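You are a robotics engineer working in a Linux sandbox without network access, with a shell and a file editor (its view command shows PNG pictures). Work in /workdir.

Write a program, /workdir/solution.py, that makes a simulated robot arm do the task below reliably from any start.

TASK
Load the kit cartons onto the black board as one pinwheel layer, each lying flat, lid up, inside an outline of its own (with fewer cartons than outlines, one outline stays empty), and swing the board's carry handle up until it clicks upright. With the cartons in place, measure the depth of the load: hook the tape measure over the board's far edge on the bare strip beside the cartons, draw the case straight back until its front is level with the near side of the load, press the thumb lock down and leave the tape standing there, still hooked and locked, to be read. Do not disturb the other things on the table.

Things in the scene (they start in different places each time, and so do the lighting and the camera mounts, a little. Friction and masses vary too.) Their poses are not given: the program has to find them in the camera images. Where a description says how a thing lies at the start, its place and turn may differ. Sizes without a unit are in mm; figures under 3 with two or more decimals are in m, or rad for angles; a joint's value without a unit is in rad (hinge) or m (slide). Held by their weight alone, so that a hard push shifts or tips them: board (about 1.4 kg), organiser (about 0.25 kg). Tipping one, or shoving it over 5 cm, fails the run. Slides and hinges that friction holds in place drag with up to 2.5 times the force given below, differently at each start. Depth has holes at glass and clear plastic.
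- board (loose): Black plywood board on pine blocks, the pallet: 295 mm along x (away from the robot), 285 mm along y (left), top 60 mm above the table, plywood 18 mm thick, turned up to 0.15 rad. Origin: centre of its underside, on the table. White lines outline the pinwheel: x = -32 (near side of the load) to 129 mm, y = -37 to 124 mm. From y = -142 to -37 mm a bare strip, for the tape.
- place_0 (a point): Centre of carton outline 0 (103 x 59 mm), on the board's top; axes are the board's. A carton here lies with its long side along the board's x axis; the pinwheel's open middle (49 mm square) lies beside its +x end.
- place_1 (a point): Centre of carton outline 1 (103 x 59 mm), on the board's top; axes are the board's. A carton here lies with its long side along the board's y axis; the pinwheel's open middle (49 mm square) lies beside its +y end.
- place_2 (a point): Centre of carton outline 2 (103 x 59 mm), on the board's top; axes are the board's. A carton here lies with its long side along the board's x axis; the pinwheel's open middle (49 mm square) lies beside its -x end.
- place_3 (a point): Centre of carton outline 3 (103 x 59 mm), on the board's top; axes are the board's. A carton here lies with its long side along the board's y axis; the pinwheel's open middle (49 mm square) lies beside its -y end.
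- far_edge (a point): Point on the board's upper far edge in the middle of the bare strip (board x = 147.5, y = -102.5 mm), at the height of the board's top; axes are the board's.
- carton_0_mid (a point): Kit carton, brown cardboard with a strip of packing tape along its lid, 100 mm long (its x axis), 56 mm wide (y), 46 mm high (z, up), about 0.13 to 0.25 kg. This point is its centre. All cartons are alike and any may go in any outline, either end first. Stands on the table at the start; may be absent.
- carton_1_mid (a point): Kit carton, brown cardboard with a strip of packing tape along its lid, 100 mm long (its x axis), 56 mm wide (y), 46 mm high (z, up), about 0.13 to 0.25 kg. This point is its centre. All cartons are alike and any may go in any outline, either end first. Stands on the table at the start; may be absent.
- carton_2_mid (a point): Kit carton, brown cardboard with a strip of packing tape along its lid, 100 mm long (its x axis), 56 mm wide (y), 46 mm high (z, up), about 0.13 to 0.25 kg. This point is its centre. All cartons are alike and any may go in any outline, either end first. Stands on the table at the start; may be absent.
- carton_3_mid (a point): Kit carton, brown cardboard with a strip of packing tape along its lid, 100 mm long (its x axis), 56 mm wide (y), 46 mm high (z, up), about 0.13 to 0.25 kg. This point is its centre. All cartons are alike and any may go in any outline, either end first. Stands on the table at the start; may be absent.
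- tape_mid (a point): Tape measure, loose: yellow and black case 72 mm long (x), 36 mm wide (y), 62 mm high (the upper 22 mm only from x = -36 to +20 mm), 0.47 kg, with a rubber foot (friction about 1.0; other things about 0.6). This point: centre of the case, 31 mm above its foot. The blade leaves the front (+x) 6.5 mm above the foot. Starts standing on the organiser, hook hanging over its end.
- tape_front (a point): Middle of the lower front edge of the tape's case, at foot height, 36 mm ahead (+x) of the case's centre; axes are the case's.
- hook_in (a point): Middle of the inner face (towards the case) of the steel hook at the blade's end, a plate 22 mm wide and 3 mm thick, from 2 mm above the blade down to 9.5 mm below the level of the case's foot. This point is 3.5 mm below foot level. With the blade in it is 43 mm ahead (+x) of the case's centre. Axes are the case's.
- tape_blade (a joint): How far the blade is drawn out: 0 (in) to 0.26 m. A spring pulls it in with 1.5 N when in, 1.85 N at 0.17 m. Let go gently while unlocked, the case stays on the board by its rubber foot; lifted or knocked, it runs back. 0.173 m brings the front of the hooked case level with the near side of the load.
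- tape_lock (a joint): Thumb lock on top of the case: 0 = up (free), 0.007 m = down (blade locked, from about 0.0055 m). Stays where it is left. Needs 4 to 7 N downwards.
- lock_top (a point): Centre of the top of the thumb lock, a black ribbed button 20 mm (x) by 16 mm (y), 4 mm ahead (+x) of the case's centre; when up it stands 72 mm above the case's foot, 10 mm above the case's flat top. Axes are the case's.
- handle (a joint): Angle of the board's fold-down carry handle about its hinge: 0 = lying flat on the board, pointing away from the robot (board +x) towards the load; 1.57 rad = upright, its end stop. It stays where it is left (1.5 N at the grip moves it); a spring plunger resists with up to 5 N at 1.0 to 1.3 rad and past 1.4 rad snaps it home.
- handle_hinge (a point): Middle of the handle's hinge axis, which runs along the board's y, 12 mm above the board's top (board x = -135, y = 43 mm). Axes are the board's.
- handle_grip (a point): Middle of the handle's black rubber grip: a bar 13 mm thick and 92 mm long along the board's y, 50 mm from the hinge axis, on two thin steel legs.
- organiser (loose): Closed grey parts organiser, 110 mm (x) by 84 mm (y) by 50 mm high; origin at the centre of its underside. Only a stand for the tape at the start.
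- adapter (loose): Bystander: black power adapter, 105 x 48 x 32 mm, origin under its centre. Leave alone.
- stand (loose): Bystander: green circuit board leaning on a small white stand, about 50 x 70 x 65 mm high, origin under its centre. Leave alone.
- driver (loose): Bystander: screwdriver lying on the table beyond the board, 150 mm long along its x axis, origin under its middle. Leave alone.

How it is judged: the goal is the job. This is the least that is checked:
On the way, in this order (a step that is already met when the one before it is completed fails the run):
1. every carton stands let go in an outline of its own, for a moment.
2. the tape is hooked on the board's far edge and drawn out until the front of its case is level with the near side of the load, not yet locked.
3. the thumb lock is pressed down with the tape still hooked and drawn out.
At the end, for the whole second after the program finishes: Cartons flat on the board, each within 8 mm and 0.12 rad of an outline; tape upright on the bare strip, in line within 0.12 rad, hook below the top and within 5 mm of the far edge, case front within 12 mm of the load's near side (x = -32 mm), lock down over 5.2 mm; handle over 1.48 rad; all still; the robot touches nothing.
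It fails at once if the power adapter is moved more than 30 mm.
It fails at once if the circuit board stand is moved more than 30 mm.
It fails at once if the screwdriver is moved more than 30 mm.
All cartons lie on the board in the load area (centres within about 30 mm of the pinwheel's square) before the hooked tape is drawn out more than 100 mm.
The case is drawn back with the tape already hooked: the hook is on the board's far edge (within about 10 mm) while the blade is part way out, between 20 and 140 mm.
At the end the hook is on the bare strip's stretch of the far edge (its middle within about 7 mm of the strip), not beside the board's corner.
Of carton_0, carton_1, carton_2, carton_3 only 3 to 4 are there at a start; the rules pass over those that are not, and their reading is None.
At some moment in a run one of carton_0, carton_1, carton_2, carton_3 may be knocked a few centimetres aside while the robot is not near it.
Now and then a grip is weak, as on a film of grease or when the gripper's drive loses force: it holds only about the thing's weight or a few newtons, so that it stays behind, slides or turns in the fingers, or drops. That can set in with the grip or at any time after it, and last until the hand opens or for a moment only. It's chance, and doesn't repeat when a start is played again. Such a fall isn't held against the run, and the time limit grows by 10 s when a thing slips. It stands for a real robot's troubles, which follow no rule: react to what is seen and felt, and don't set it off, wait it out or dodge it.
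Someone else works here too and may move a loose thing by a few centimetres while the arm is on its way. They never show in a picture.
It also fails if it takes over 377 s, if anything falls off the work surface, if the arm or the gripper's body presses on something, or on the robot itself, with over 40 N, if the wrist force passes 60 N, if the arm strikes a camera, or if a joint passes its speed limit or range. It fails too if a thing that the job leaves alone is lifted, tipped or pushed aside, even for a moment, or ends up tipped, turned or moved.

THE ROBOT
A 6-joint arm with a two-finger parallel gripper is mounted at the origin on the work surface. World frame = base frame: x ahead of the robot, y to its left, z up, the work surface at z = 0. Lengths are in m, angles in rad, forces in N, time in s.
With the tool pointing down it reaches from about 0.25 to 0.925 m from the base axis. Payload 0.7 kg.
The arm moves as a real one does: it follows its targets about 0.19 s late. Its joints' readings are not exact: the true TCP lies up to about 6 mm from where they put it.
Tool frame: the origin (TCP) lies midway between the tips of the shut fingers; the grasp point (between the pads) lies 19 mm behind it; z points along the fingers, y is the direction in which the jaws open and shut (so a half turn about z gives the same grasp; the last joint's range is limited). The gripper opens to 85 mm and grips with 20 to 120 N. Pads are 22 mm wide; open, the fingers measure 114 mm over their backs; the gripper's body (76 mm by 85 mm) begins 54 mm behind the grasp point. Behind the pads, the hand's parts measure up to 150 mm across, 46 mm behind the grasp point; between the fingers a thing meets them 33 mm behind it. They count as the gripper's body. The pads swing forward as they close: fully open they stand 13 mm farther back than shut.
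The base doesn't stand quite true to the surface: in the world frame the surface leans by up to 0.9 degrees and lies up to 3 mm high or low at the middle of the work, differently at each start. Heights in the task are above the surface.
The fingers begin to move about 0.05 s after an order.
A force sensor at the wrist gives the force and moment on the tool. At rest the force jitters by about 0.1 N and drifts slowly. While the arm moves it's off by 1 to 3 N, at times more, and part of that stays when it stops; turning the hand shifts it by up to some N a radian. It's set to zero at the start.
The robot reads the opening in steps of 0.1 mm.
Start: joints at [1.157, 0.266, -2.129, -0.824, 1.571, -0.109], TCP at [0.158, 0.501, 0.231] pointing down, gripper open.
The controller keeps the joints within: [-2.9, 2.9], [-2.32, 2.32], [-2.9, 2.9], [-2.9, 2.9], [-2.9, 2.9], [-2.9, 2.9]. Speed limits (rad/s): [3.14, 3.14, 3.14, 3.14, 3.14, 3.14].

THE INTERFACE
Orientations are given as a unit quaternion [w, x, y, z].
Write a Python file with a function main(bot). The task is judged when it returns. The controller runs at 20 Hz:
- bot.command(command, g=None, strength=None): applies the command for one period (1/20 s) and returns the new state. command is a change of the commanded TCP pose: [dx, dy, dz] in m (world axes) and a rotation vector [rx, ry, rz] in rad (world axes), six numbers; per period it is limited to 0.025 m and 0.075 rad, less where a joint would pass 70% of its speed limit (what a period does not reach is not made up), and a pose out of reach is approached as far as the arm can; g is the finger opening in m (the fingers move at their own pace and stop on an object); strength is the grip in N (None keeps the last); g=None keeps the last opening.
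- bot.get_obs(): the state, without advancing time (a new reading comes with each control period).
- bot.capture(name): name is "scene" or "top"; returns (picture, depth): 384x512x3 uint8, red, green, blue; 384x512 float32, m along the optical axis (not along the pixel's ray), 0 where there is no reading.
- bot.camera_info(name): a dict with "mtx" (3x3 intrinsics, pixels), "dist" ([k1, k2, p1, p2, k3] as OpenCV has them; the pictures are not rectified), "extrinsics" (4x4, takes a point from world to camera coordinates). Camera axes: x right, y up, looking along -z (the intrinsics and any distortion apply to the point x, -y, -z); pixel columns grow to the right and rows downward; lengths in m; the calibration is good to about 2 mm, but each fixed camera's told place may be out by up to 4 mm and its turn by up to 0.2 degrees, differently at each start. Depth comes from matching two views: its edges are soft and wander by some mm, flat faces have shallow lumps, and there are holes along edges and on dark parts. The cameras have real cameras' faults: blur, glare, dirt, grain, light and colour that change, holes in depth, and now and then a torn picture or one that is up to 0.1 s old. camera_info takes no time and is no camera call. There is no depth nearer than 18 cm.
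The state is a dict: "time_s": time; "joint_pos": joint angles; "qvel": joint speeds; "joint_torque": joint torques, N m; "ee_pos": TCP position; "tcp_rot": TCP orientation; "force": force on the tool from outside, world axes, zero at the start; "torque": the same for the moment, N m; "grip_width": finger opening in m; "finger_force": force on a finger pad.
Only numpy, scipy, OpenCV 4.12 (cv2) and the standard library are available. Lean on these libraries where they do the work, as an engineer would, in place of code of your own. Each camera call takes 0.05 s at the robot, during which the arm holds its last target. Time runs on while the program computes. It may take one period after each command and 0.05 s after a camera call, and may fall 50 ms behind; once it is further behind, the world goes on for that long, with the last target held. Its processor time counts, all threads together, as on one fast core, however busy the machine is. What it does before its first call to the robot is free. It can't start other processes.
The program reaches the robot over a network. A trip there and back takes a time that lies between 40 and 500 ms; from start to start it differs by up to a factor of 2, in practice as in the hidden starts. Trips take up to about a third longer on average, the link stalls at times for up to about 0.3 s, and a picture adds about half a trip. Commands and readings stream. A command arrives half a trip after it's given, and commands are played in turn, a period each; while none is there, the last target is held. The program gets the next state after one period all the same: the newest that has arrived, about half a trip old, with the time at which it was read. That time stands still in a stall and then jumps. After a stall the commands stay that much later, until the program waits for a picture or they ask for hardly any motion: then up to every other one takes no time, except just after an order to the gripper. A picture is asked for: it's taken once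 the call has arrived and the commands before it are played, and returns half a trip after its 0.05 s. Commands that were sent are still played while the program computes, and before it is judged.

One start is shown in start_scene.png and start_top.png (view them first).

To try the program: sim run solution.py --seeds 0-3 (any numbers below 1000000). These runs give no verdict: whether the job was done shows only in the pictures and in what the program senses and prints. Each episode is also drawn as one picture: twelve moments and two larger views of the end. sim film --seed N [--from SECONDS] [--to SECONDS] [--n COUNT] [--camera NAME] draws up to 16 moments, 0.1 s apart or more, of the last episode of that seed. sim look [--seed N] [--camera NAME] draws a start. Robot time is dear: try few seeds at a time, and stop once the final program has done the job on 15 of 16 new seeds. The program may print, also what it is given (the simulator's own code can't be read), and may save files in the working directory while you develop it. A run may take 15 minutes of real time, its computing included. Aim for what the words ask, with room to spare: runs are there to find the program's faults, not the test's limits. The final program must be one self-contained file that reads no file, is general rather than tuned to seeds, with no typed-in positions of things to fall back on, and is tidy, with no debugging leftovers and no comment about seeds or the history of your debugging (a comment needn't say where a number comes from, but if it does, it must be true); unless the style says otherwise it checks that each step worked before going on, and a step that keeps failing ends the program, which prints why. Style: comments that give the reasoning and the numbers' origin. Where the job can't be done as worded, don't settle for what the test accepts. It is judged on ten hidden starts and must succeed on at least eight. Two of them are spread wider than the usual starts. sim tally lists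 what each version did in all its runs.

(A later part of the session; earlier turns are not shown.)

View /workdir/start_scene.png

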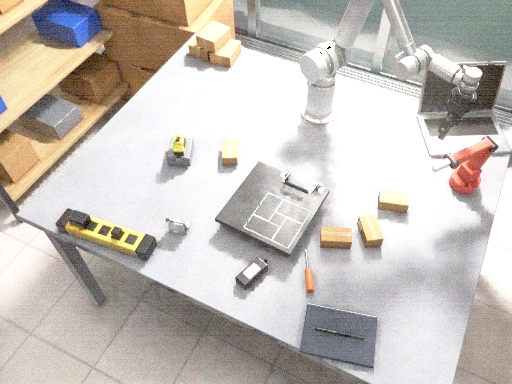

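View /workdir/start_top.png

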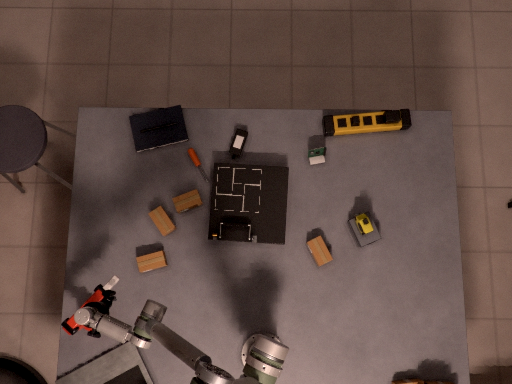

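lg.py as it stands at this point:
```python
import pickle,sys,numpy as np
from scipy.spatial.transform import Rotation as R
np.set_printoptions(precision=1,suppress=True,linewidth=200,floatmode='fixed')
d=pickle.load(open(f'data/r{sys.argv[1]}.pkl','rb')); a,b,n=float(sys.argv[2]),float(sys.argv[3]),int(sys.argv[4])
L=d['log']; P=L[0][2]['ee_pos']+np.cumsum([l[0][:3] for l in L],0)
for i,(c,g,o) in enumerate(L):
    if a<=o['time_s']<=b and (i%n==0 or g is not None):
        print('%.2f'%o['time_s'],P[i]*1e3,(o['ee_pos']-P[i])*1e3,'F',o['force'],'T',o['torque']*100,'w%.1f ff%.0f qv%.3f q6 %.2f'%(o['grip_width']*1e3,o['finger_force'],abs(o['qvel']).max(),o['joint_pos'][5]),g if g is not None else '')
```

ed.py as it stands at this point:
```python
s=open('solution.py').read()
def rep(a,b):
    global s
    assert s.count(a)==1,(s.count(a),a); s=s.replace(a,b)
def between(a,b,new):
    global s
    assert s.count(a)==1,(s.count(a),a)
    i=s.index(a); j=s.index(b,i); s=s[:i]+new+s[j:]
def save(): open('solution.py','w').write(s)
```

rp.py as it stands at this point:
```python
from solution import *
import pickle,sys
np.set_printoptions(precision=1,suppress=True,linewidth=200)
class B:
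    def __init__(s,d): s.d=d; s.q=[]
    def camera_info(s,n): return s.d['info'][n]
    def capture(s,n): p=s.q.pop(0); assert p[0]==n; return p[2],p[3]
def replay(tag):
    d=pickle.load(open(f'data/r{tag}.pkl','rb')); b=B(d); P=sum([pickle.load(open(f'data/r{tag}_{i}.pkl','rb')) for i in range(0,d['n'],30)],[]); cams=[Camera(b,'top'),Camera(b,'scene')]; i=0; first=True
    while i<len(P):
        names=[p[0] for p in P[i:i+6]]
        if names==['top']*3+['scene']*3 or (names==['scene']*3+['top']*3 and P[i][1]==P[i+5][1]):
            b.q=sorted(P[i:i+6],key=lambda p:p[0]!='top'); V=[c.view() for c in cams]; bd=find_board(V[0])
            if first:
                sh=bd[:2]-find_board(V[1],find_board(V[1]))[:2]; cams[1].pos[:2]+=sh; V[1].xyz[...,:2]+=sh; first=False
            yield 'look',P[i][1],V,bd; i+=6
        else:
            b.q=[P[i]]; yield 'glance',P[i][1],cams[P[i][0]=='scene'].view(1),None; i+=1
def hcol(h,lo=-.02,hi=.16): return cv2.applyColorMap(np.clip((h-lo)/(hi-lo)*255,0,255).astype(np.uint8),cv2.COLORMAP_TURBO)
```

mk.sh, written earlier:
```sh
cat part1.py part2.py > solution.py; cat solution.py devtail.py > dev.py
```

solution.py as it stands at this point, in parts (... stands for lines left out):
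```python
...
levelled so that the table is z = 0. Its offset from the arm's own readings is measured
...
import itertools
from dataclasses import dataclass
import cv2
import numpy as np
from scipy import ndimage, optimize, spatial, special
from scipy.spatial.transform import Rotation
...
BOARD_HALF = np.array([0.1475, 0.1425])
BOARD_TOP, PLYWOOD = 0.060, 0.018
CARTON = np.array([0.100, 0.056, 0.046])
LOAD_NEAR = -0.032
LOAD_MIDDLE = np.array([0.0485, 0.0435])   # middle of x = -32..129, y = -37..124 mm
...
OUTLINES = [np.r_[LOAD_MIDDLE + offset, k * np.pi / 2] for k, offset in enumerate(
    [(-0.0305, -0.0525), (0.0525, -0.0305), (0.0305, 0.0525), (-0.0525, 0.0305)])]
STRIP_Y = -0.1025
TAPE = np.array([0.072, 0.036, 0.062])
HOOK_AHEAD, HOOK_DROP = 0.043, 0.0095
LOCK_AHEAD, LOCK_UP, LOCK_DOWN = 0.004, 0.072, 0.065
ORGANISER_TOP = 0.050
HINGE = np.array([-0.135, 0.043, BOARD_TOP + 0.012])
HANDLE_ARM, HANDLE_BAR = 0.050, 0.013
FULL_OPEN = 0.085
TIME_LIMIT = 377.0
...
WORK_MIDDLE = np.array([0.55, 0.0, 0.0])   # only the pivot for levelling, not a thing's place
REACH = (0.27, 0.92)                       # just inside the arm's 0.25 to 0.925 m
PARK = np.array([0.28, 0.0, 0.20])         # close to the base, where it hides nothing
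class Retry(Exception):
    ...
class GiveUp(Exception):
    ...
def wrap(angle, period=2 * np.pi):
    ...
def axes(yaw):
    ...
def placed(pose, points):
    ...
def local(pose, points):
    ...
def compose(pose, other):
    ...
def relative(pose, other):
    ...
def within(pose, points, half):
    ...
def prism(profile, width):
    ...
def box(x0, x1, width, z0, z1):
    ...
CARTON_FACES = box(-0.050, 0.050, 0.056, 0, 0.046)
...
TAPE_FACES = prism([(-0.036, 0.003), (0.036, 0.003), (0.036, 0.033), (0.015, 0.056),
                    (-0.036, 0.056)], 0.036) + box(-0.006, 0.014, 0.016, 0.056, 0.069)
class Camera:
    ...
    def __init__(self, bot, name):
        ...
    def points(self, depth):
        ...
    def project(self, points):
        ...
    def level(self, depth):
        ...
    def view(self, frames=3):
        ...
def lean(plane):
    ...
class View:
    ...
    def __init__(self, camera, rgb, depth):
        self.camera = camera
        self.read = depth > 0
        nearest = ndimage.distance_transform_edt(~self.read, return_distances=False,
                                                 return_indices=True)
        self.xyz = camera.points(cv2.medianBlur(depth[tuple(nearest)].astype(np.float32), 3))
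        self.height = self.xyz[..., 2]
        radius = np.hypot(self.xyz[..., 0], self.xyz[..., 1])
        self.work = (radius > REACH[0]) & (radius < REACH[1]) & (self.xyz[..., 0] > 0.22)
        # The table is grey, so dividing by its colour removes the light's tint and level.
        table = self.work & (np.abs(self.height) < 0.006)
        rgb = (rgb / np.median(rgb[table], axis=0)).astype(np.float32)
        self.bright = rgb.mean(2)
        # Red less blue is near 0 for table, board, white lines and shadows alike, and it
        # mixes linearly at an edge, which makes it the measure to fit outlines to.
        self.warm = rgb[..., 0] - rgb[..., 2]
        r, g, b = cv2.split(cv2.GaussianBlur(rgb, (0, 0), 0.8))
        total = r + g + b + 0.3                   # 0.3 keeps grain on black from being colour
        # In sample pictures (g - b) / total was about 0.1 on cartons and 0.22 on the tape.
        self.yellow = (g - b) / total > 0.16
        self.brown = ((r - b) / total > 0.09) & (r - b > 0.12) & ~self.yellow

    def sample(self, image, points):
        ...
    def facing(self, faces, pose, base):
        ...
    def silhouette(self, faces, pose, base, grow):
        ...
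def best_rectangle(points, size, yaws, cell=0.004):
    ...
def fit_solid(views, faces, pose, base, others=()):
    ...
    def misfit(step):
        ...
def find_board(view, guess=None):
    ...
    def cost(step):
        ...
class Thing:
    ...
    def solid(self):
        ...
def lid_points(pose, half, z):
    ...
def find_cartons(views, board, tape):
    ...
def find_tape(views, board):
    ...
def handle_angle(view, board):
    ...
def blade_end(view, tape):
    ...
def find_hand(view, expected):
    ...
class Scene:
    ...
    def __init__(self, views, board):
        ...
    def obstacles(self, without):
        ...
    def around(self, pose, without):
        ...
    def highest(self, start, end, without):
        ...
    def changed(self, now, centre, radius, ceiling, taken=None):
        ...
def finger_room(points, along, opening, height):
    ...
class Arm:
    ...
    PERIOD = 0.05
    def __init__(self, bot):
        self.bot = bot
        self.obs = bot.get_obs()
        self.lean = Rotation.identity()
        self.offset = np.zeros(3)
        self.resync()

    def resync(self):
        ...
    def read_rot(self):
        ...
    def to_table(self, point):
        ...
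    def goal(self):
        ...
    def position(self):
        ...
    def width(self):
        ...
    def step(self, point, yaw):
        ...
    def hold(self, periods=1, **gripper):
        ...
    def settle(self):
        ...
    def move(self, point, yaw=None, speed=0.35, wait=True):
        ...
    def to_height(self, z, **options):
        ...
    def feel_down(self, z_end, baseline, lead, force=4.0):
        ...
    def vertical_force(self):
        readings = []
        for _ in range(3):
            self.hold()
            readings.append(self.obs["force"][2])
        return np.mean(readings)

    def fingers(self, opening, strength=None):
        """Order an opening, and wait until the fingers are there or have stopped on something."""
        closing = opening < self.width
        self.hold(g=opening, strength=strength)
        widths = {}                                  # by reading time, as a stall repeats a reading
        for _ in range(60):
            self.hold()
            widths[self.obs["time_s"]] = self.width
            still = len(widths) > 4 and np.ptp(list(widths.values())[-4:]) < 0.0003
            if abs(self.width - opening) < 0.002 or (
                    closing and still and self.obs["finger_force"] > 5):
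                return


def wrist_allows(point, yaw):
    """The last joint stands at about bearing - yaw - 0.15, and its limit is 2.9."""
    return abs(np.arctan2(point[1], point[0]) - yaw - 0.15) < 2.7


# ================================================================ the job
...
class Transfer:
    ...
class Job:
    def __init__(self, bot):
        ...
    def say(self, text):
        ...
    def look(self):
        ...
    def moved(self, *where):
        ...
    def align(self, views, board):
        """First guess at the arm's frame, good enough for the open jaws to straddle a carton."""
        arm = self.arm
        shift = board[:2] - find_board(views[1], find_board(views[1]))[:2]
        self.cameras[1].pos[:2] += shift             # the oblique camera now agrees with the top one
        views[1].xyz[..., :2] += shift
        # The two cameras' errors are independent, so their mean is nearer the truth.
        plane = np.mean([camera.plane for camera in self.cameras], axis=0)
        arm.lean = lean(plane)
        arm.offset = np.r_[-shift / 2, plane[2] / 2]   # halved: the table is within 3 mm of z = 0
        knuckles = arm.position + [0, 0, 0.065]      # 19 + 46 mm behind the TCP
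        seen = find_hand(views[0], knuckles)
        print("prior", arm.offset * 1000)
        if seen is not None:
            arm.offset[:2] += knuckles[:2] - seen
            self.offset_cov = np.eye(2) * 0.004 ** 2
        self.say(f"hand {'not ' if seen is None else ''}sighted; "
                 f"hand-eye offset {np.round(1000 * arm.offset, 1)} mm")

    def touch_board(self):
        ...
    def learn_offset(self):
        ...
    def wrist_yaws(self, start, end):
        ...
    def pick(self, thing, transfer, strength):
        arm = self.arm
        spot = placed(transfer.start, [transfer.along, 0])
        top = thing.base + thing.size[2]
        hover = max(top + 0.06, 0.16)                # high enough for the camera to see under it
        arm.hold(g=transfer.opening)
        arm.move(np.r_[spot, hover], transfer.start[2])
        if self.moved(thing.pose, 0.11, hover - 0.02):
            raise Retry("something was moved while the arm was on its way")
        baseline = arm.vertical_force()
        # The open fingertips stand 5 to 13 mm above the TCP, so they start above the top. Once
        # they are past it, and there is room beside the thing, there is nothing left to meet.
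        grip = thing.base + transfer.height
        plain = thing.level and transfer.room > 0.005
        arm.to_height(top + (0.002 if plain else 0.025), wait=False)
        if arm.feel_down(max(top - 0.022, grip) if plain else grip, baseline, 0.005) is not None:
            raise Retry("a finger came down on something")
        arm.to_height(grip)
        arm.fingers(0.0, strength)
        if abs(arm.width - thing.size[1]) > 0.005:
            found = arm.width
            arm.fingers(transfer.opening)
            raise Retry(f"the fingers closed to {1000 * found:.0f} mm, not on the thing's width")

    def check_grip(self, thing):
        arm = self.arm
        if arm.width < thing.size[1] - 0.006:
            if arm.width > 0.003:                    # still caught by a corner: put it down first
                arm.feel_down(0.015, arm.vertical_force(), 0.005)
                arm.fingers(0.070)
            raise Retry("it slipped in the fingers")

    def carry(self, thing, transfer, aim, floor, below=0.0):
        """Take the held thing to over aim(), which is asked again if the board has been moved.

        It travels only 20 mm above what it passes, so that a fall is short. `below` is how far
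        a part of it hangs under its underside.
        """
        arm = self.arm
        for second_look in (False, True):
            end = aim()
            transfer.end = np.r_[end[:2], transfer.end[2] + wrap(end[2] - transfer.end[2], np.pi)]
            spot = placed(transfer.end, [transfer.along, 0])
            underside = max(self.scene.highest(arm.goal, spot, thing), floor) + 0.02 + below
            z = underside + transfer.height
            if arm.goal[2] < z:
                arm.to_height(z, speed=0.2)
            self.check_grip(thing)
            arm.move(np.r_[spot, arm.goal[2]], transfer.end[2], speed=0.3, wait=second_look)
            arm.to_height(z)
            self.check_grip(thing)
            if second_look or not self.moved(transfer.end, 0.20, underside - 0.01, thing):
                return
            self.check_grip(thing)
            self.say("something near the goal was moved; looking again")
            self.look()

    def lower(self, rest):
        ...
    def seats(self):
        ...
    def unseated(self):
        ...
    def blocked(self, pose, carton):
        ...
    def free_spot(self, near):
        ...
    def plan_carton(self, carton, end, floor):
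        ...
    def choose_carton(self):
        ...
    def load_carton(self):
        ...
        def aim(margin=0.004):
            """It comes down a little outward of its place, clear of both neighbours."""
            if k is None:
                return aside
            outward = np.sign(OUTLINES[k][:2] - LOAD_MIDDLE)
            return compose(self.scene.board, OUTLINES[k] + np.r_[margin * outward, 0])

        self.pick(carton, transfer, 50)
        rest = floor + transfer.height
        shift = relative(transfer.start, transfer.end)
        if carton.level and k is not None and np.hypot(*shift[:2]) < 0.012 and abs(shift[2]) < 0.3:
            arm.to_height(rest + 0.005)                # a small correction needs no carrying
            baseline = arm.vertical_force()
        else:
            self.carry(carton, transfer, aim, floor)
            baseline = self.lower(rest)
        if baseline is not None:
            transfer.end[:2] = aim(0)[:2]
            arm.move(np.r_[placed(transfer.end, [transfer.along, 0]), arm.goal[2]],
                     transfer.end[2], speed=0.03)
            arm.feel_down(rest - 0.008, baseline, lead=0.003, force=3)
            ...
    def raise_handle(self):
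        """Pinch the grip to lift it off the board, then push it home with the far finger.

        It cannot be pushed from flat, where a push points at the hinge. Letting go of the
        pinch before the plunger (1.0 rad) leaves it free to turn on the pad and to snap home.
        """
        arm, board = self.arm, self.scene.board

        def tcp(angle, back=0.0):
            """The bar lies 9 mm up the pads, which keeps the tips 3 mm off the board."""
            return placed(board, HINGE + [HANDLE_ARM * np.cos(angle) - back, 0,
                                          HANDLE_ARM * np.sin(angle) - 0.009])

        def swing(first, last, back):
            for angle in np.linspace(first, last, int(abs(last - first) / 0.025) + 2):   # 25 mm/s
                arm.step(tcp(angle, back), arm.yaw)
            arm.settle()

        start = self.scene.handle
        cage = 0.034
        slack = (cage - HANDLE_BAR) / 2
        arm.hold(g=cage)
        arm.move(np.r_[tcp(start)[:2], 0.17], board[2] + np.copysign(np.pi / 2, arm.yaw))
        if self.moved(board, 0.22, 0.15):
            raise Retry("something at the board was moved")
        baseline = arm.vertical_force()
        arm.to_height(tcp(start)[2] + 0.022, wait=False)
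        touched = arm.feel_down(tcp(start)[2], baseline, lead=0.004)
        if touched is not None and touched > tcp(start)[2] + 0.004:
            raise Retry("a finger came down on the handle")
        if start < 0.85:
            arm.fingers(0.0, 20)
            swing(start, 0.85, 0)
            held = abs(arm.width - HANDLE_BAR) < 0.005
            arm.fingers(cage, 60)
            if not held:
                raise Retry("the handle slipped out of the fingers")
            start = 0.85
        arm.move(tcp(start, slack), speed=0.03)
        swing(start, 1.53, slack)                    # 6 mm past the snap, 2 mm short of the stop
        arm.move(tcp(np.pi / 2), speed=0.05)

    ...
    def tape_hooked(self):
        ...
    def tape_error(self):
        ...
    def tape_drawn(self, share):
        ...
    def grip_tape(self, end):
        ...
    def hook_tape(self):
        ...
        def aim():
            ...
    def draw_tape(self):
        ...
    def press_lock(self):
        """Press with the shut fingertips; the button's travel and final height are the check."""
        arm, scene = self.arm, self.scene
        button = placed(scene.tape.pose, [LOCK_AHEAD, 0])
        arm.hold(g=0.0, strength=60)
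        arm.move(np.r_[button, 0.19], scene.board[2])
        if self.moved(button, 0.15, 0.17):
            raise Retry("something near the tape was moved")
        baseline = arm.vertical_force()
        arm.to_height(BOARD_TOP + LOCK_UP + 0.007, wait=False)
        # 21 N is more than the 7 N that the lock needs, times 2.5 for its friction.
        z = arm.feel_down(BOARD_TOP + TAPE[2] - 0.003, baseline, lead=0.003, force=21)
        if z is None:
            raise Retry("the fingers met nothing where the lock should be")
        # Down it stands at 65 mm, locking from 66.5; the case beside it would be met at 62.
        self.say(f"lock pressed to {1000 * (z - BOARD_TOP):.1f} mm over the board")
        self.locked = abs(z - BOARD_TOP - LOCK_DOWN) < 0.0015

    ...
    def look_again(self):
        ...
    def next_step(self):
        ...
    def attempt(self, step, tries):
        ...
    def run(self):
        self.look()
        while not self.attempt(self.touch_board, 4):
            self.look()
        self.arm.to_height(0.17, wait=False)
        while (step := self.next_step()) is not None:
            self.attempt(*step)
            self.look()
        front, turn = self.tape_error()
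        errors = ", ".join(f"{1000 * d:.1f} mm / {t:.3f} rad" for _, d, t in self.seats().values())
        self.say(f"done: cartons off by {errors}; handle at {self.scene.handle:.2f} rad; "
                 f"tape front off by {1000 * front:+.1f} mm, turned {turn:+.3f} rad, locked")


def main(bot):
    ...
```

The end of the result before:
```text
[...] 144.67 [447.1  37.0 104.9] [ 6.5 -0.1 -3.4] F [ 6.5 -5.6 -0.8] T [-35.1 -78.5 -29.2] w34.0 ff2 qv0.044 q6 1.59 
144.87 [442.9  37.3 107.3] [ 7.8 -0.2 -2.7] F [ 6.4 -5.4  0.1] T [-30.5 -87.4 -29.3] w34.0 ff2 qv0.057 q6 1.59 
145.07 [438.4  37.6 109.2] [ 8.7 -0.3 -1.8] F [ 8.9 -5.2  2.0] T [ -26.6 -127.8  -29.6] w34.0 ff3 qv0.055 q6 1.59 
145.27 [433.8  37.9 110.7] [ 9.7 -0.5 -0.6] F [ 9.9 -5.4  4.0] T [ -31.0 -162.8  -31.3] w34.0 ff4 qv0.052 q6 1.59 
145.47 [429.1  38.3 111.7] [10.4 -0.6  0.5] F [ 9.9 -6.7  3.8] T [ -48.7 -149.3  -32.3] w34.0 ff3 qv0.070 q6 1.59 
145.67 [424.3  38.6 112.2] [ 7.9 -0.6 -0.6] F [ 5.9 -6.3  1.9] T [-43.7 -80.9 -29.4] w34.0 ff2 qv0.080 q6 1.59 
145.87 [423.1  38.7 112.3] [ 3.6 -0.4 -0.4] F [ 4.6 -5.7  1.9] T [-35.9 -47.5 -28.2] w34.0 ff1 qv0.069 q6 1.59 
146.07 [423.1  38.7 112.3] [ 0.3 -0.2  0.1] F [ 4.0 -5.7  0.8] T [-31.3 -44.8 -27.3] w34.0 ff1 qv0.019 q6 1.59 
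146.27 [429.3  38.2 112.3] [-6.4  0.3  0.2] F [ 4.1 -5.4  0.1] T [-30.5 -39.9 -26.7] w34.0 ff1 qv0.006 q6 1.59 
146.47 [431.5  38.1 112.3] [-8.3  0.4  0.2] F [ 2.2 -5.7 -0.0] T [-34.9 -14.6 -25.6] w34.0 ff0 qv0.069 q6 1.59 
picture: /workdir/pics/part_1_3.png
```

```bash
cd /workdir; python3 lg.py 53586 54.9 56.2 1; echo; python3 lg.py 53586 40.7 41.5 1; echo; python3 lg.py 53586 200.5 203 2; python3 lg.py 53586 65 68 4
```

```text
54.92 [362.2 311.2  14.1] [-1.1 -0.5  1.5] F [-1.1 -1.1 -0.6] T [-0.2 -0.3 -1.7] w85.0 ff0 qv0.064 q6 -0.01 
54.98 [362.2 311.2  14.1] [-0.9 -0.3  0.8] F [-1.1 -1.3 -0.1] T [ 0.5 -0.7 -2.2] w85.0 ff0 qv0.035 q6 -0.01 
55.02 [362.2 311.2  14.1] [-0.6 -0.1  0.5] F [-1.0 -0.9 -0.0] T [-0.1 -1.0 -1.8] w85.0 ff0 qv0.029 q6 -0.01 
55.08 [362.2 311.2  14.1] [-0.4 -0.0  0.5] F [-1.2 -1.2 -0.0] T [ 0.0 -0.7 -2.3] w85.0 ff0 qv0.014 q6 -0.01 0.0
55.12 [362.2 311.2  14.1] [-0.3  0.1  0.5] F [-1.3 -1.1  0.0] T [-1.1 -0.3 -2.4] w85.0 ff0 qv0.008 q6 -0.01 
55.17 [362.2 311.2  14.1] [-0.1  0.2  0.6] F [-1.1 -1.2  0.2] T [ 0.1 -1.0 -1.9] w85.0 ff0 qv0.004 q6 -0.01 
55.23 [362.2 311.2  14.1] [-0.0  0.2  0.6] F [-1.0 -1.1  0.1] T [ 0.2 -1.5 -2.3] w82.6 ff0 qv0.006 q6 -0.01 
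55.27 [362.2 311.2  14.1] [0.0 0.3 0.6] F [-1.1 -1.0  0.3] T [-1.0 -0.9 -2.4] w76.1 ff0 qv0.002 q6 -0.01 
55.33 [362.2 311.2  14.1] [0.0 0.3 0.6] F [-1.2 -1.0  0.3] T [-0.6 -1.2 -2.6] w69.4 ff0 qv0.004 q6 -0.01 
55.38 [362.2 311.2  14.1] [0.0 0.3 0.6] F [-1.1 -1.1  0.2] T [-0.1 -0.7 -2.6] w62.3 ff0 qv0.003 q6 -0.01 
55.42 [362.2 311.2  14.1] [0.1 0.4 0.8] F [-12.0  -8.2  32.6] T [-152.8  213.9  -14.4] w55.4 ff50 qv0.060 q6 -0.01 
55.48 [362.2 311.2  14.1] [0.5 0.7 1.0] F [ 0.1 -0.2  1.8] T [ 12.2 -17.0  -2.4] w55.3 ff54 qv0.013 q6 -0.01 
55.52 [362.2 311.2  14.1] [0.5 0.7 1.0] F [-1.3 -1.3  0.5] T [-9.4  8.6 -1.2] w55.3 ff54 qv0.005 q6 -0.00 
55.58 [362.2 311.2  14.1] [0.5 0.7 1.0] F [-1.2 -1.4  0.6] T [-8.3  8.7 -2.2] w55.3 ff54 qv0.003 q6 -0.00 
55.62 [362.2 311.2  15.1] [ 0.5  0.7 -0.1] F [-1.3 -1.3  0.6] T [-8.7 10.0 -2.0] w55.3 ff54 qv0.003 q6 -0.00 
55.67 [362.2 311.2  18.0] [ 0.5  0.8 -2.9] F [-1.2 -1.3  0.5] T [-8.5  9.1 -1.9] w55.3 ff54 qv0.002 q6 -0.00 
55.73 [362.2 311.1  22.5] [ 0.5  0.8 -7.5] F [-1.3 -1.3  0.5] T [-8.4  9.5 -1.8] w55.3 ff54 qv0.002 q6 -0.01 
55.77 [362.1 311.1  28.5] [  0.6   0.9 -13.4] F [-1.1 -1.2  0.6] T [-9.1  8.8 -1.6] w55.3 ff54 qv0.004 q6 -0.00 
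55.83 [362.1 311.0  35.7] [  0.6   1.0 -20.6] F [-0.2 -0.5  1.8] T [ 3.5 -7.1 -2.4] w55.3 ff54 qv0.007 q6 -0.00 
55.88 [362.0 310.9  43.9] [  0.6   1.1 -28.8] F [1.5 0.8 4.0] T [ 25.1 -37.7  -2.0] w55.3 ff54 qv0.061 q6 -0.00 
55.92 [362.0 310.8  52.8] [ -0.1   0.7 -37.6] F [-1.3 -0.0 -1.5] T [ 5.8 -9.8 -2.3] w55.3 ff54 qv0.232 q6 -0.01 
55.98 [362.0 310.6  62.3] [ -0.6   0.4 -45.2] F [-2.5 -1.7 -2.7] T [-3.4  3.0 -2.5] w55.3 ff54 qv0.252 q6 -0.00 
56.02 [361.9 310.5  72.1] [ -0.2   0.7 -50.6] F [-1.7 -1.9 -2.6] T [-0.4  0.3 -2.7] w55.3 ff54 qv0.337 q6 -0.00 
56.08 [361.9 310.4  82.1] [  0.3   1.2 -54.5] F [-0.8 -1.3 -2.6] T [-0.4 -0.7 -2.1] w55.3 ff54 qv0.418 q6 -0.00 
56.12 [361.8 310.3  91.9] [  0.7   1.5 -57.4] F [-0.3 -1.7 -0.9] T [-0.4 -1.7 -2.2] w55.3 ff54 qv0.474 q6 -0.00 
56.17 [361.8 310.2 101.4] [  0.9   1.7 -59.1] F [-0.6 -0.6 -1.4] T [ 0.5 -1.4 -1.9] w55.3 ff54 qv0.529 q6 -0.00 

40.73 [547.2 133.2  72.9] [0.0 0.2 0.6] F [-3.7  1.4  0.1] T [-2.0 -2.7 -1.0] w85.0 ff0 qv0.010 q6 1.82 0.0
40.78 [547.2 133.2  72.9] [0.1 0.2 0.6] F [-3.5  1.5 -0.0] T [-2.8 -3.7 -1.1] w85.0 ff0 qv0.012 q6 1.82 
40.83 [547.2 133.2  72.9] [0.2 0.2 0.7] F [-3.7  1.4 -0.0] T [-1.6 -3.2 -0.9] w85.0 ff0 qv0.005 q6 1.82 
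40.88 [547.2 133.2  72.9] [0.2 0.2 0.7] F [-3.6  1.5 -0.3] T [-2.3 -2.9 -0.9] w82.6 ff0 qv0.004 q6 1.82 
40.93 [547.2 133.2  72.9] [0.2 0.3 0.7] F [-3.8  1.5 -0.1] T [-1.7 -3.2 -1.1] w76.1 ff0 qv0.003 q6 1.82 
40.98 [547.2 133.2  72.9] [0.2 0.3 0.7] F [-3.7  1.5 -0.0] T [-3.2 -2.5 -0.6] w69.4 ff0 qv0.004 q6 1.82 
41.03 [547.2 133.2  72.9] [0.2 0.2 0.7] F [-3.9  1.4 -0.1] T [-3.2 -2.8 -0.6] w62.3 ff0 qv0.004 q6 1.82 
41.08 [547.2 133.2  72.9] [0.5 0.3 1.0] F [-16.9  -2.2  28.3] T [-60.9 287.0 -11.1] w55.4 ff50 qv0.054 q6 1.82 
41.13 [547.2 133.2  72.9] [0.7 0.3 1.1] F [-6.9  1.2  8.9] T [ 0.4 85.7 -2.0] w55.3 ff55 qv0.008 q6 1.82 
41.18 [547.2 133.2  72.9] [0.7 0.3 1.1] F [-6.8  0.8  8.8] T [-9.4 82.4 -2.5] w55.3 ff55 qv0.004 q6 1.82 
41.23 [547.2 133.2  72.9] [0.7 0.3 1.1] F [-6.9  0.7  9.1] T [-9.2 84.8 -3.0] w55.3 ff55 qv0.004 q6 1.82 
41.28 [547.2 133.2  73.6] [0.7 0.4 0.3] F [-6.8  0.7  9.2] T [-8.5 86.2 -2.7] w55.3 ff55 qv0.003 q6 1.82 
41.33 [547.1 133.2  75.4] [ 0.7  0.4 -1.4] F [-6.9  0.8  9.1] T [-9.4 86.9 -2.3] w55.3 ff55 qv0.003 q6 1.82 
41.38 [547.1 133.2  77.1] [ 0.7  0.4 -3.1] F [-6.9  0.8  9.2] T [-9.6 86.6 -3.1] w55.3 ff55 qv0.003 q6 1.82 
41.43 [547.1 133.2  77.9] [ 0.7  0.4 -3.9] F [-6.7  0.7  9.3] T [-8.5 86.4 -2.1] w55.3 ff55 qv0.003 q6 1.82 
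41.48 [547.1 133.2  77.9] [ 0.7  0.4 -3.9] F [-6.8  0.7  9.1] T [-9.1 86.1 -2.8] w55.3 ff55 qv0.003 q6 1.82 

200.53 [473.8 -40.3 134.9] [0.7 0.2 3.2] F [-1.6 -0.6  0.3] T [-1.0 -0.6 -1.9] w0.0 ff0 qv0.039 q6 -0.09 
200.62 [473.8 -40.3 134.1] [0.4 0.3 2.9] F [-1.8 -1.4  0.2] T [-0.4 -1.2 -2.3] w0.0 ff0 qv0.031 q6 -0.09 
200.72 [473.8 -40.2 133.0] [0.3 0.3 3.2] F [-2.1 -1.1  0.2] T [-0.9 -1.4 -3.2] w0.0 ff0 qv0.022 q6 -0.09 
200.82 [473.8 -40.2 132.3] [0.2 0.3 3.2] F [-2.4 -0.8  0.1] T [-0.8 -1.6 -3.5] w0.0 ff0 qv0.027 q6 -0.09 
200.93 [473.8 -40.2 131.6] [0.2 0.3 3.1] F [-2.3 -1.0 -0.0] T [-1.3 -1.0 -3.2] w0.0 ff0 qv0.032 q6 -0.09 
201.03 [473.8 -40.2 130.7] [0.1 0.2 3.1] F [-2.7 -0.9  0.2] T [-0.9 -2.1 -3.2] w0.0 ff0 qv0.030 q6 -0.09 
201.12 [473.8 -40.2 129.8] [0.1 0.2 3.2] F [-2.1 -1.2 -0.0] T [ 0.2 -1.7 -2.6] w0.0 ff0 qv0.028 q6 -0.09 
201.22 [473.8 -40.2 129.0] [0.1 0.2 3.1] F [-1.8 -1.3 -0.2] T [-0.1 -1.9 -3.6] w0.0 ff0 qv0.032 q6 -0.09 
201.32 [473.8 -40.2 128.2] [0.1 0.2 3.1] F [-1.7 -0.8 -0.3] T [ 0.4 -1.3 -2.7] w0.0 ff0 qv0.032 q6 -0.09 
201.43 [473.8 -40.2 127.5] [0.2 0.2 3.2] F [-4.3 -0.4  3.9] T [ 8.4 41.7 -2.6] w-0.0 ff2 qv0.027 q6 -0.09 
201.53 [473.8 -40.2 126.8] [0.2 0.2 3.1] F [-4.1 -0.4  4.2] T [ 9.9 37.9 -2.5] w-0.0 ff2 qv0.031 q6 -0.09 
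201.62 [473.8 -40.2 125.9] [0.2 0.2 3.1] F [-3.8  0.0  4.2] T [12.4 33.9 -2.8] w-0.0 ff2 qv0.030 q6 -0.09 
201.72 [473.8 -40.1 125.1] [0.2 0.2 3.1] F [-4.1 -0.0  4.4] T [13.4 31.2 -3.1] w-0.0 ff2 qv0.025 q6 -0.09 
201.82 [473.8 -40.1 124.3] [0.2 0.2 3.1] F [-3.9 -0.2  4.4] T [16.0 30.0 -2.9] w-0.0 ff2 qv0.029 q6 -0.09 
201.93 [473.8 -40.1 123.5] [0.2 0.2 3.1] F [-3.8  0.1  4.1] T [17.8 25.7 -4.5] w-0.0 ff2 qv0.032 q6 -0.09 
202.03 [473.8 -40.1 122.7] [0.2 0.2 3.1] F [-4.1  0.1  4.5] T [20.0 26.1 -3.7] w-0.0 ff2 qv0.030 q6 -0.09 
202.12 [473.8 -40.1 121.9] [0.2 0.1 3.1] F [-3.8  0.2  5.1] T [22.7 27.8 -2.4] w-0.0 ff2 qv0.029 q6 -0.09 
202.22 [473.8 -40.1 121.1] [0.2 0.2 3.1] F [-3.9 -0.8  5.2] T [ 3.8 34.3 -2.6] w-0.0 ff3 qv0.030 q6 -0.09 
202.32 [473.8 -40.1 120.5] [0.3 0.2 3.5] F [-11.8  -0.2  18.2] T [ 17.8 184.0  -0.9] w0.0 ff9 qv0.044 q6 -0.09 
202.43 [473.8 -40.1 120.4] [0.5 0.1 3.5] F [-16.3   0.4  26.4] T [ 30.3 272.7  -0.4] w0.0 ff13 qv0.041 q6 -0.09 
202.53 [473.8 -40.1 124.8] [ 0.8  0.2 -0.9] F [-20.2   0.8  33.5] T [ 42.8 349.8   1.8] w0.0 ff17 qv0.030 q6 -0.09 
202.62 [473.8 -40.3 134.2] [  0.9   0.3 -10.3] F [-21.3   1.0  35.4] T [ 44.8 370.8   1.3] w0.0 ff18 qv0.004 q6 -0.09 
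202.72 [473.7 -40.4 148.3] [  0.9   0.5 -24.5] F [-17.6   0.4  33.4] T [ 31.0 292.4   0.2] w0.0 ff17 qv0.053 q6 -0.09 
202.82 [473.6 -40.6 162.5] [ -1.6   1.2 -38.4] F [-1.6 -1.3  1.4] T [ -2.8 -14.1  -3.0] w0.0 ff0 qv0.350 q6 -0.09 
202.93 [473.6 -40.7 171.9] [ -4.4   2.0 -42.3] F [-1.9 -0.5 -0.0] T [-0.2 -1.5 -2.9] w0.0 ff0 qv0.416 q6 -0.09 
65.05 [634.9 140.5  71.6] [0.3 0.3 3.0] F [-2.2 -1.3 -1.3] T [-0.2 -1.2 -2.8] w55.3 ff54 qv0.020 q6 0.25 
65.25 [634.9 140.5  73.8] [0.6 0.3 0.5] F [-9.5 -1.5 10.4] T [-41.2 133.2 -12.5] w55.3 ff55 qv0.023 q6 0.25 0.07
65.45 [634.9 140.5  73.8] [0.7 0.3 0.1] F [-2.4 -1.2 -0.7] T [-0.6 -1.1 -3.1] w64.7 ff0 qv0.006 q6 0.25 
65.65 [634.9 140.3  84.5] [  0.2   0.4 -11.0] F [-2.4 -0.8 -0.1] T [ 0.1 -1.2 -3.1] w70.0 ff0 qv0.015 q6 0.25 
65.85 [634.7 139.9 120.0] [ -1.5   0.6 -46.4] F [-1.7 -1.1 -1.1] T [ 0.6 -3.3 -2.9] w70.0 ff0 qv0.156 q6 0.25 
66.05 [634.5 139.4 158.4] [ -2.8   0.9 -61.0] F [-2.0 -1.0 -1.8] T [ 0.3 -1.6 -2.4] w70.0 ff0 qv0.381 q6 0.25 
66.25 [634.4 139.2 176.4] [ -1.9   0.6 -41.1] F [-2.8 -1.6 -1.5] T [ 0.5 -2.6 -3.4] w70.0 ff0 qv0.439 q6 0.25 
66.45 [620.6 133.5 177.2] [ 12.4   5.9 -11.7] F [-2.7 -1.6 -0.7] T [-0.3 -2.3 -3.6] w70.0 ff0 qv0.219 q6 0.25 
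66.65 [583.8 118.5 179.4] [46.6 18.9 -2.7] F [-0.8 -0.5 -0.3] T [ 2.8 -8.3 -3.0] w70.0 ff0 qv0.205 q6 0.24 
66.85 [531.2  97.0 182.5] [73.2 29.9 -4.4] F [-2.0 -0.1  0.8] T [ 0.6 -5.8 -4.2] w70.0 ff0 qv0.548 q6 0.23 
67.05 [469.8  71.9 186.1] [91.2 36.9 -5.1] F [-1.1 -1.5 -1.2] T [ 0.9 -4.0 -2.8] w70.0 ff0 qv0.759 q6 0.21 
67.25 [406.6  46.0 189.8] [98.2 39.3 -5.1] F [-1.7 -0.2 -0.7] T [-0.2 -2.2 -2.7] w70.0 ff0 qv0.844 q6 0.17 
67.45 [348.7  22.4 193.3] [94.1 37.2 -4.5] F [-2.7 -1.0 -2.3] T [ 0.0 -2.2 -3.3] w70.0 ff0 qv0.816 q6 0.12 
67.65 [303.1   3.7 196.0] [78.8 30.7 -3.3] F [-2.9 -2.0 -0.5] T [-0.5 -0.8 -3.1] w70.0 ff0 qv0.680 q6 0.05 
67.85 [276.9  -7.0 197.5] [53.4 19.8 -0.8] F [-1.6 -0.7 -0.3] T [-1.6  0.6 -2.9] w70.0 ff0 qv0.583 q6 -0.02
```

```bash
cd /workdir; cat > e3.py <<'E'
from ed import *
rep('''        print("prior", arm.offset * 1000)\n''','')
between("    def fingers(self","def wrist_allows",'''    def open(self, opening):
        self.hold(g=opening)
        for _ in range(60):
            self.hold()
            if abs(self.width - opening) < 0.002:
                return

    def close_on(self, width, strength):
        """Close on something `width` wide, and return whether that is what was found.

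        The pads swing forward as they close, and at full pace they ram the thing into what it
        stands on with up to 40 N. So they close at 40 mm/s and 20 N, and tighten afterwards.
        """
        for opening in np.arange(self.width, width - 0.006, -0.002):
            self.hold(g=opening, strength=20)
        for force in np.linspace(20, strength, 4):
            self.hold(g=0.0, strength=force)
        widths = {}                                  # by reading time, as a stall repeats a reading
        for _ in range(40):
            self.hold()
            widths[self.obs["time_s"]] = self.width
            if (len(widths) > 4 and np.ptp(list(widths.values())[-4:]) < 0.0003
                    and self.obs["finger_force"] > 0.7 * strength):
                break
        self.strength = strength
        return abs(self.width - width) < 0.005

    @property
    def grip_is_weak(self):
        return self.obs["finger_force"] < 0.35 * self.strength


''')
rep("        self.offset = np.zeros(3)\n","        self.offset = np.zeros(3)\n        self.strength = 0.0\n")
rep('''        arm.fingers(0.0, strength)
        if abs(arm.width - thing.size[1]) > 0.005:
''','''        if not arm.close_on(thing.size[1], strength):
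''')
between("    def check_grip(self","    def carry(",'''    def check_grip(self, thing):
        if self.arm.width < thing.size[1] - 0.006:
            self.put_down("it slipped in the fingers")

    def put_down(self, reason):
        """Break off a transfer. What is still between the fingers is set down, not dropped."""
        arm = self.arm
        if arm.width > 0.003:
            arm.feel_down(0.012, arm.vertical_force(), lead=0.006, force=3)
            arm.open(0.070)
        raise Retry(reason)

''')
rep('''            self.check_grip(thing)
            arm.move(np.r_[spot, arm.goal[2]], transfer.end[2], speed=0.3''','''            self.check_grip(thing)
            if arm.grip_is_weak and not second_look:
                self.put_down("the grip has lost its force")
            arm.move(np.r_[spot, arm.goal[2]], transfer.end[2], speed=0.3''')
between("            arm.fingers(0.0, 20)\n","            if not held:",'''            held = arm.close_on(HANDLE_BAR, 20)
            if held:
                # The bar has to turn between the pads. At 20 N that takes a pull of 9 N, enough
                # to start lifting the board's near side, so the pinch is eased a little.
                arm.hold(4, g=arm.width + 0.0003)
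                swing(start, 0.85, 0)
                held = abs(arm.width - HANDLE_BAR) < 0.005
            arm.open(cage)
''')
rep("baseline, lead=0.003, force=3)","baseline, lead=0.0022, force=3)")
rep("baseline, lead=0.003, force=21)","baseline, lead=0.0027, force=20)")
rep("# 21 N is","# 20 N is")
rep("        self.arm.to_height(0.17, wait=False)\n        while (step","        self.look()                                   # the touch can shift the board by 2 mm\n        while (step")
rep("(r - b > 0.12) & ~self.yellow","(r - b > 0.12) & ~self.yellow\n        self.brown &= (r - g) / total < 0.22      # cartons have about 0.12; more is orange or red")
import ed; ed.s=ed.s.replace(".fingers(",".open(")
save()
E
python3 e3.py; sh mk.sh
cat > t4.py <<'E'
from rp import *
for tag in sys.argv[1:]:
  for kind,t,V,bd in replay(tag):
    if kind!='look': continue
    sc=Scene(V,bd); top=V[0]; break
  d=pickle.load(open(f'data/r{tag}_0.pkl','rb')); rgb=np.median([x[2] for x in d[:3]],0)
  rgb=(rgb/np.median(rgb[top.work&(abs(top.height)<.006)],axis=0)).astype(np.float32); r,g,b=cv2.split(cv2.GaussianBlur(rgb,(0,0),.8)); T=r+g+b+.3
  for th in sc.things:
    m=within(th.pose,top.xyz,th.size[:2]/2-.005)&(top.height>th.base+.035)
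    print(tag,'tape' if th is sc.tape else 'cart',*[np.percentile(f[m],[10,50,90])*100 for f in((g-b)/T,(r-b)/T,(r-g)/T,r-b)])
E
python3 t4.py 53586 28212 4844 61143
sim run dev.py --seeds 6-11 > out2.txt; cat > sm.sh <<'E'
grep -vE -- "-> |carton at|tape at|printed:" $1 | cut -c1-220
E
sh sm.sh out2.txt
```

```text
53586 cart [ 9.5 10.2 10.9] [15.9 19.4 20.5] [ 6.2  9.1 10.1] [60.8 66.6 70.8]
53586 cart [ 9.1 10.1 10.9] [15.4 19.1 20.6] [ 6.   8.8 10.2] [58.  64.7 69.8]
53586 cart [ 9.4 10.1 10.8] [15.8 19.2 20.5] [ 6.3  9.1 10.1] [60.5 67.4 71.2]
53586 cart [ 8.8  9.7 10.5] [15.2 18.6 19.9] [6.1 8.8 9.9] [60.9 68.4 72.8]
53586 tape [13.2 21.7 23.8] [17.3 27.5 30.2] [3.7 5.8 6.6] [ 31.2  86.6 118.9]
28212 cart [ 9.5  9.7 10. ] [15.5 18.5 19.2] [5.9 8.7 9.5] [50.5 52.6 54.2]
28212 cart [ 9.5  9.9 10.1] [15.9 18.5 19.3] [6.1 8.8 9.5] [52.4 54.6 55.9]
28212 cart [ 9.5  9.8 10. ] [15.8 18.2 19.2] [5.9 8.6 9.4] [53.6 56.1 58.1]
28212 tape [11.4 19.8 21.2] [17.8 27.2 28.9] [5.8 7.5 8.1] [ 27.5  82.4 108.5]
4844 cart [ 9.6 10.  10.3] [17.  20.5 21.7] [ 7.2 10.5 11.5] [55.4 58.4 61.2]
4844 cart [ 9.6  9.9 10.1] [17.1 20.2 21.1] [ 7.3 10.3 11.1] [59.2 61.5 63.1]
4844 cart [9.3 9.6 9.9] [16.8 19.8 20.9] [ 7.2 10.3 11.2] [60.7 62.2 63.4]
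4844 tape [10.8 20.2 23.1] [17.1 26.8 32.3] [5.  7.  9.2] [ 32.4  95.1 117.9]
61143 cart [ 8.8  9.6 10. ] [13.5 16.  17. ] [4.7 6.2 7.2] [55.2 63.6 67. ]
61143 cart [8.6 9.3 9.8] [12.8 15.2 16.1] [4.1 5.8 6.8] [53.7 61.5 64.8]
61143 cart [ 8.8  9.7 10.1] [11.7 13.5 14.7] [2.9 3.9 4.7] [50.5 56.9 60.5]
61143 cart [ 9.   9.8 10.1] [14.7 17.9 18.9] [5.7 8.2 8.8] [34.1 40.3 43.2]
61143 tape [ 8.  18.6 19.4] [10.6 24.3 25.5] [2.8 5.8 6.2] [14.  56.2 74.5]
seed 6: ran (153.67 s, 3.62 s of it while the program computed)
  peaks (forces smoothed over 0.04 s; joint_speed as a share of its limit): {'wrist_N': 30.07, 'joint_speed': 0.41}; upsets: ['carton_1 knocked at 21.8 s']
    tag 4786
       4.5 s  hand sighted; hand-eye offset [ 2.6 -0.3  2.1] mm
      11.0 s  touched the board +0.8 mm from where it was seen
      36.3 s  carton landed [0.5 3.5] mm from its aim; hand-eye offset now [ 2.2 -3.   2.9] mm
      59.7 s  carton landed [-2.6 -0.9] mm from its aim; hand-eye offset now [ 2.4 -2.1  2.9] mm
      82.8 s  carton landed [-0.1  1.7] mm from its aim; hand-eye offset now [ 2.5 -2.1  2.9] mm
     148.5 s  lock pressed to 65.1 mm over the board
     151.8 s  done: cartons off by 1.6 mm / 0.016 rad, 3.4 mm / 0.006 rad, 3.7 mm / 0.009 rad; handle at 1.55 rad; tape front off by +3.5 mm, turned +0.017 rad, locked
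seed 7: ran (194.34 s, 5.09 s of it while the program computed)
  peaks (forces smoothed over 0.04 s; joint_speed as a share of its limit): {'wrist_N': 32.73, 'joint_speed': 0.51}; upsets: ['carton_1 knocked at 33.3 s']
    tag 8277
       4.5 s  hand sighted; hand-eye offset [-1.  -0.4  1.6] mm
      11.3 s  touched the board -0.2 mm from where it was seen
      37.6 s  carton landed [-2.   2.7] mm from its aim; hand-eye offset now [ 1.  -2.1  1.4] mm
      53.0 s  carton landed [ 0.1 -0.2] mm from its aim; hand-eye offset now [ 0.9 -2.1  1.4] mm
      76.1 s  carton landed [1.4 0.9] mm from its aim; hand-eye offset now [ 0.8 -2.7  1.4] mm
      99.8 s  carton landed [-0.4 -2. ] mm from its aim; hand-eye offset now [ 0.8 -2.6  1.4] mm
     123.5 s  carton landed [-0.7 -0. ] mm from its aim; hand-eye offset now [ 0.9 -2.5  1.4] mm
     189.0 s  lock pressed to 65.1 mm over the board
     192.3 s  done: cartons off by 1.6 mm / 0.015 rad, 2.0 mm / 0.001 rad, 1.5 mm / 0.015 rad, 0.9 mm / 0.009 rad; handle at 1.52 rad; tape front off by +0.9 mm, turned -0.004 rad, locked
seed 8: ran (207.38 s, 5.77 s of it while the program computed)
  peaks (forces smoothed over 0.04 s; joint_speed as a share of its limit): {'wrist_N': 34.6, 'joint_speed': 0.49}; upsets: ['carton_3 knocked at 17.4 s', 'carton_0 was moved 16 mm at 88.1 s']
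    tag 5625
       4.6 s  hand sighted; hand-eye offset [ 1.2 -1.6  1.1] mm
      11.5 s  touched the board -0.8 mm from where it was seen
      17.9 s  load_carton broke off: something was moved while the arm was on its way
      34.3 s  load_carton broke off: it slipped in the fingers
      62.4 s  carton landed [-0.1  3. ] mm from its aim; hand-eye offset now [ 1.2 -3.   0.3] mm
      86.1 s  carton landed [-2.7 -0.7] mm from its aim; hand-eye offset now [ 1.1 -2.6  0.3] mm
      88.8 s  load_carton broke off: something was moved while the arm was on its way
     117.8 s  carton landed [-0.2 -3.5] mm from its aim; hand-eye offset now [ 1.6 -2.2  0.3] mm
     133.3 s  carton landed [1.  0.7] mm from its aim; hand-eye offset now [ 1.7 -2.6  0.3] mm
     174.3 s  load_carton broke off: no outline is free
     202.2 s  lock pressed to 65.0 mm over the board
     205.5 s  done: cartons off by 4.4 mm / 0.000 rad, 1.2 mm / 0.013 rad, 3.6 mm / 0.016 rad; handle at 1.52 rad; tape front off by +2.1 mm, turned -0.010 rad, locked
seed 9: ran (58.96 s, 3.17 s of it while the program computed)
  peaks (forces smoothed over 0.04 s; joint_speed as a share of its limit): {'wrist_N': 20.21, 'joint_speed': 0.46}; upsets: ['carton_3 knocked at 43.2 s', 'carton_0 was moved 22 mm at 44.5 s']
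    tag 44197
       4.3 s  hand sighted; hand-eye offset [-4.5 -2.8  0.3] mm
      10.9 s  touched the board -0.1 mm from where it was seen
      35.8 s  look_again broke off: 0 of 3 cartons are seen, and the tape is seen
      37.8 s  look_again broke off: 0 of 3 cartons are seen, and the tape is seen
      49.5 s  load_carton broke off: the fingers closed to 36 mm, not on the thing's width
      53.4 s  look_again broke off: 0 of 3 cartons are seen, and the tape is seen
      55.2 s  look_again broke off: 0 of 3 cartons are seen, and the tape is seen
      57.3 s  stopped: look_again has not worked in 4 tries
seed 10: ran (162.09 s, 4.62 s of it while the program computed)
  peaks (forces smoothed over 0.04 s; joint_speed as a share of its limit): {'wrist_N': 33.28, 'joint_speed': 0.44}; upsets: ['carton_2 knocked at 23.2 s']
    tag 2260
       4.4 s  hand sighted; hand-eye offset [ 2.  -4.  -0.9] mm
      10.5 s  touched the board +3.0 mm from where it was seen
      27.1 s  load_carton broke off: it slipped in the fingers
      51.4 s  carton landed [ 2.3 -0.4] mm from its aim; hand-eye offset now [ 0.  -2.2  2.1] mm
      74.9 s  carton landed [2.2 2.2] mm from its aim; hand-eye offset now [ 0.  -4.4  2.1] mm
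      96.6 s  carton landed [ 0.4 -0.1] mm from its aim; hand-eye offset now [-0.2 -4.3  2.1] mm
     157.2 s  lock pressed to 65.2 mm over the board
     160.2 s  done: cartons off by 0.5 mm / 0.003 rad, 3.0 mm / 0.014 rad, 0.9 mm / 0.006 rad; handle at 1.55 rad; tape front off by +1.5 mm, turned -0.015 rad, locked
seed 11: ran (106.67 s, 2.62 s of it while the program computed)
  peaks (forces smoothed over 0.04 s; joint_speed as a share of its limit): {'wrist_N': 22.99, 'joint_speed': 0.45}; upsets: ['carton_2 knocked at 25.6 s']
    tag 14863
       4.7 s  hand not sighted; hand-eye offset [ 0.8 -0.9 -2.2] mm
      11.3 s  touched the board -0.4 mm from where it was seen
      36.7 s  carton landed [-4.9  1.2] mm from its aim; hand-eye offset now [ 5.2 -4.4 -2.6] mm
      51.8 s  carton landed [-0.1  0.4] mm from its aim; hand-eye offset now [ 5.3 -4.5 -2.6] mm
      75.6 s  carton landed [-21.3   2.2] mm from its aim; hand-eye offset now [ 5.3 -4.5 -2.6] mm
      96.8 s  look_again broke off: 0 of 4 cartons are seen, and the tape is not seen
      98.9 s  look_again broke off: 0 of 4 cartons are seen, and the tape is not seen
     101.0 s  look_again broke off: 0 of 4 cartons are seen, and the tape is not seen
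     103.1 s  look_again broke off: 0 of 4 cartons are seen, and the tape is not seen
     105.2 s  stopped: look_again has not worked in 4 tries
seed 6 drawn, picture: /workdir/pics/film_23_6.png
seed 7 drawn, picture: /workdir/pics/film_23_7.png
seed 8 drawn, picture: /workdir/pics/film_23_8.png
seed 9 drawn, picture: /workdir/pics/film_23_9.png
seed 10 drawn, picture: /workdir/pics/film_23_10.png
seed 11 drawn, picture: /workdir/pics/film_23_11.png
6 run
```

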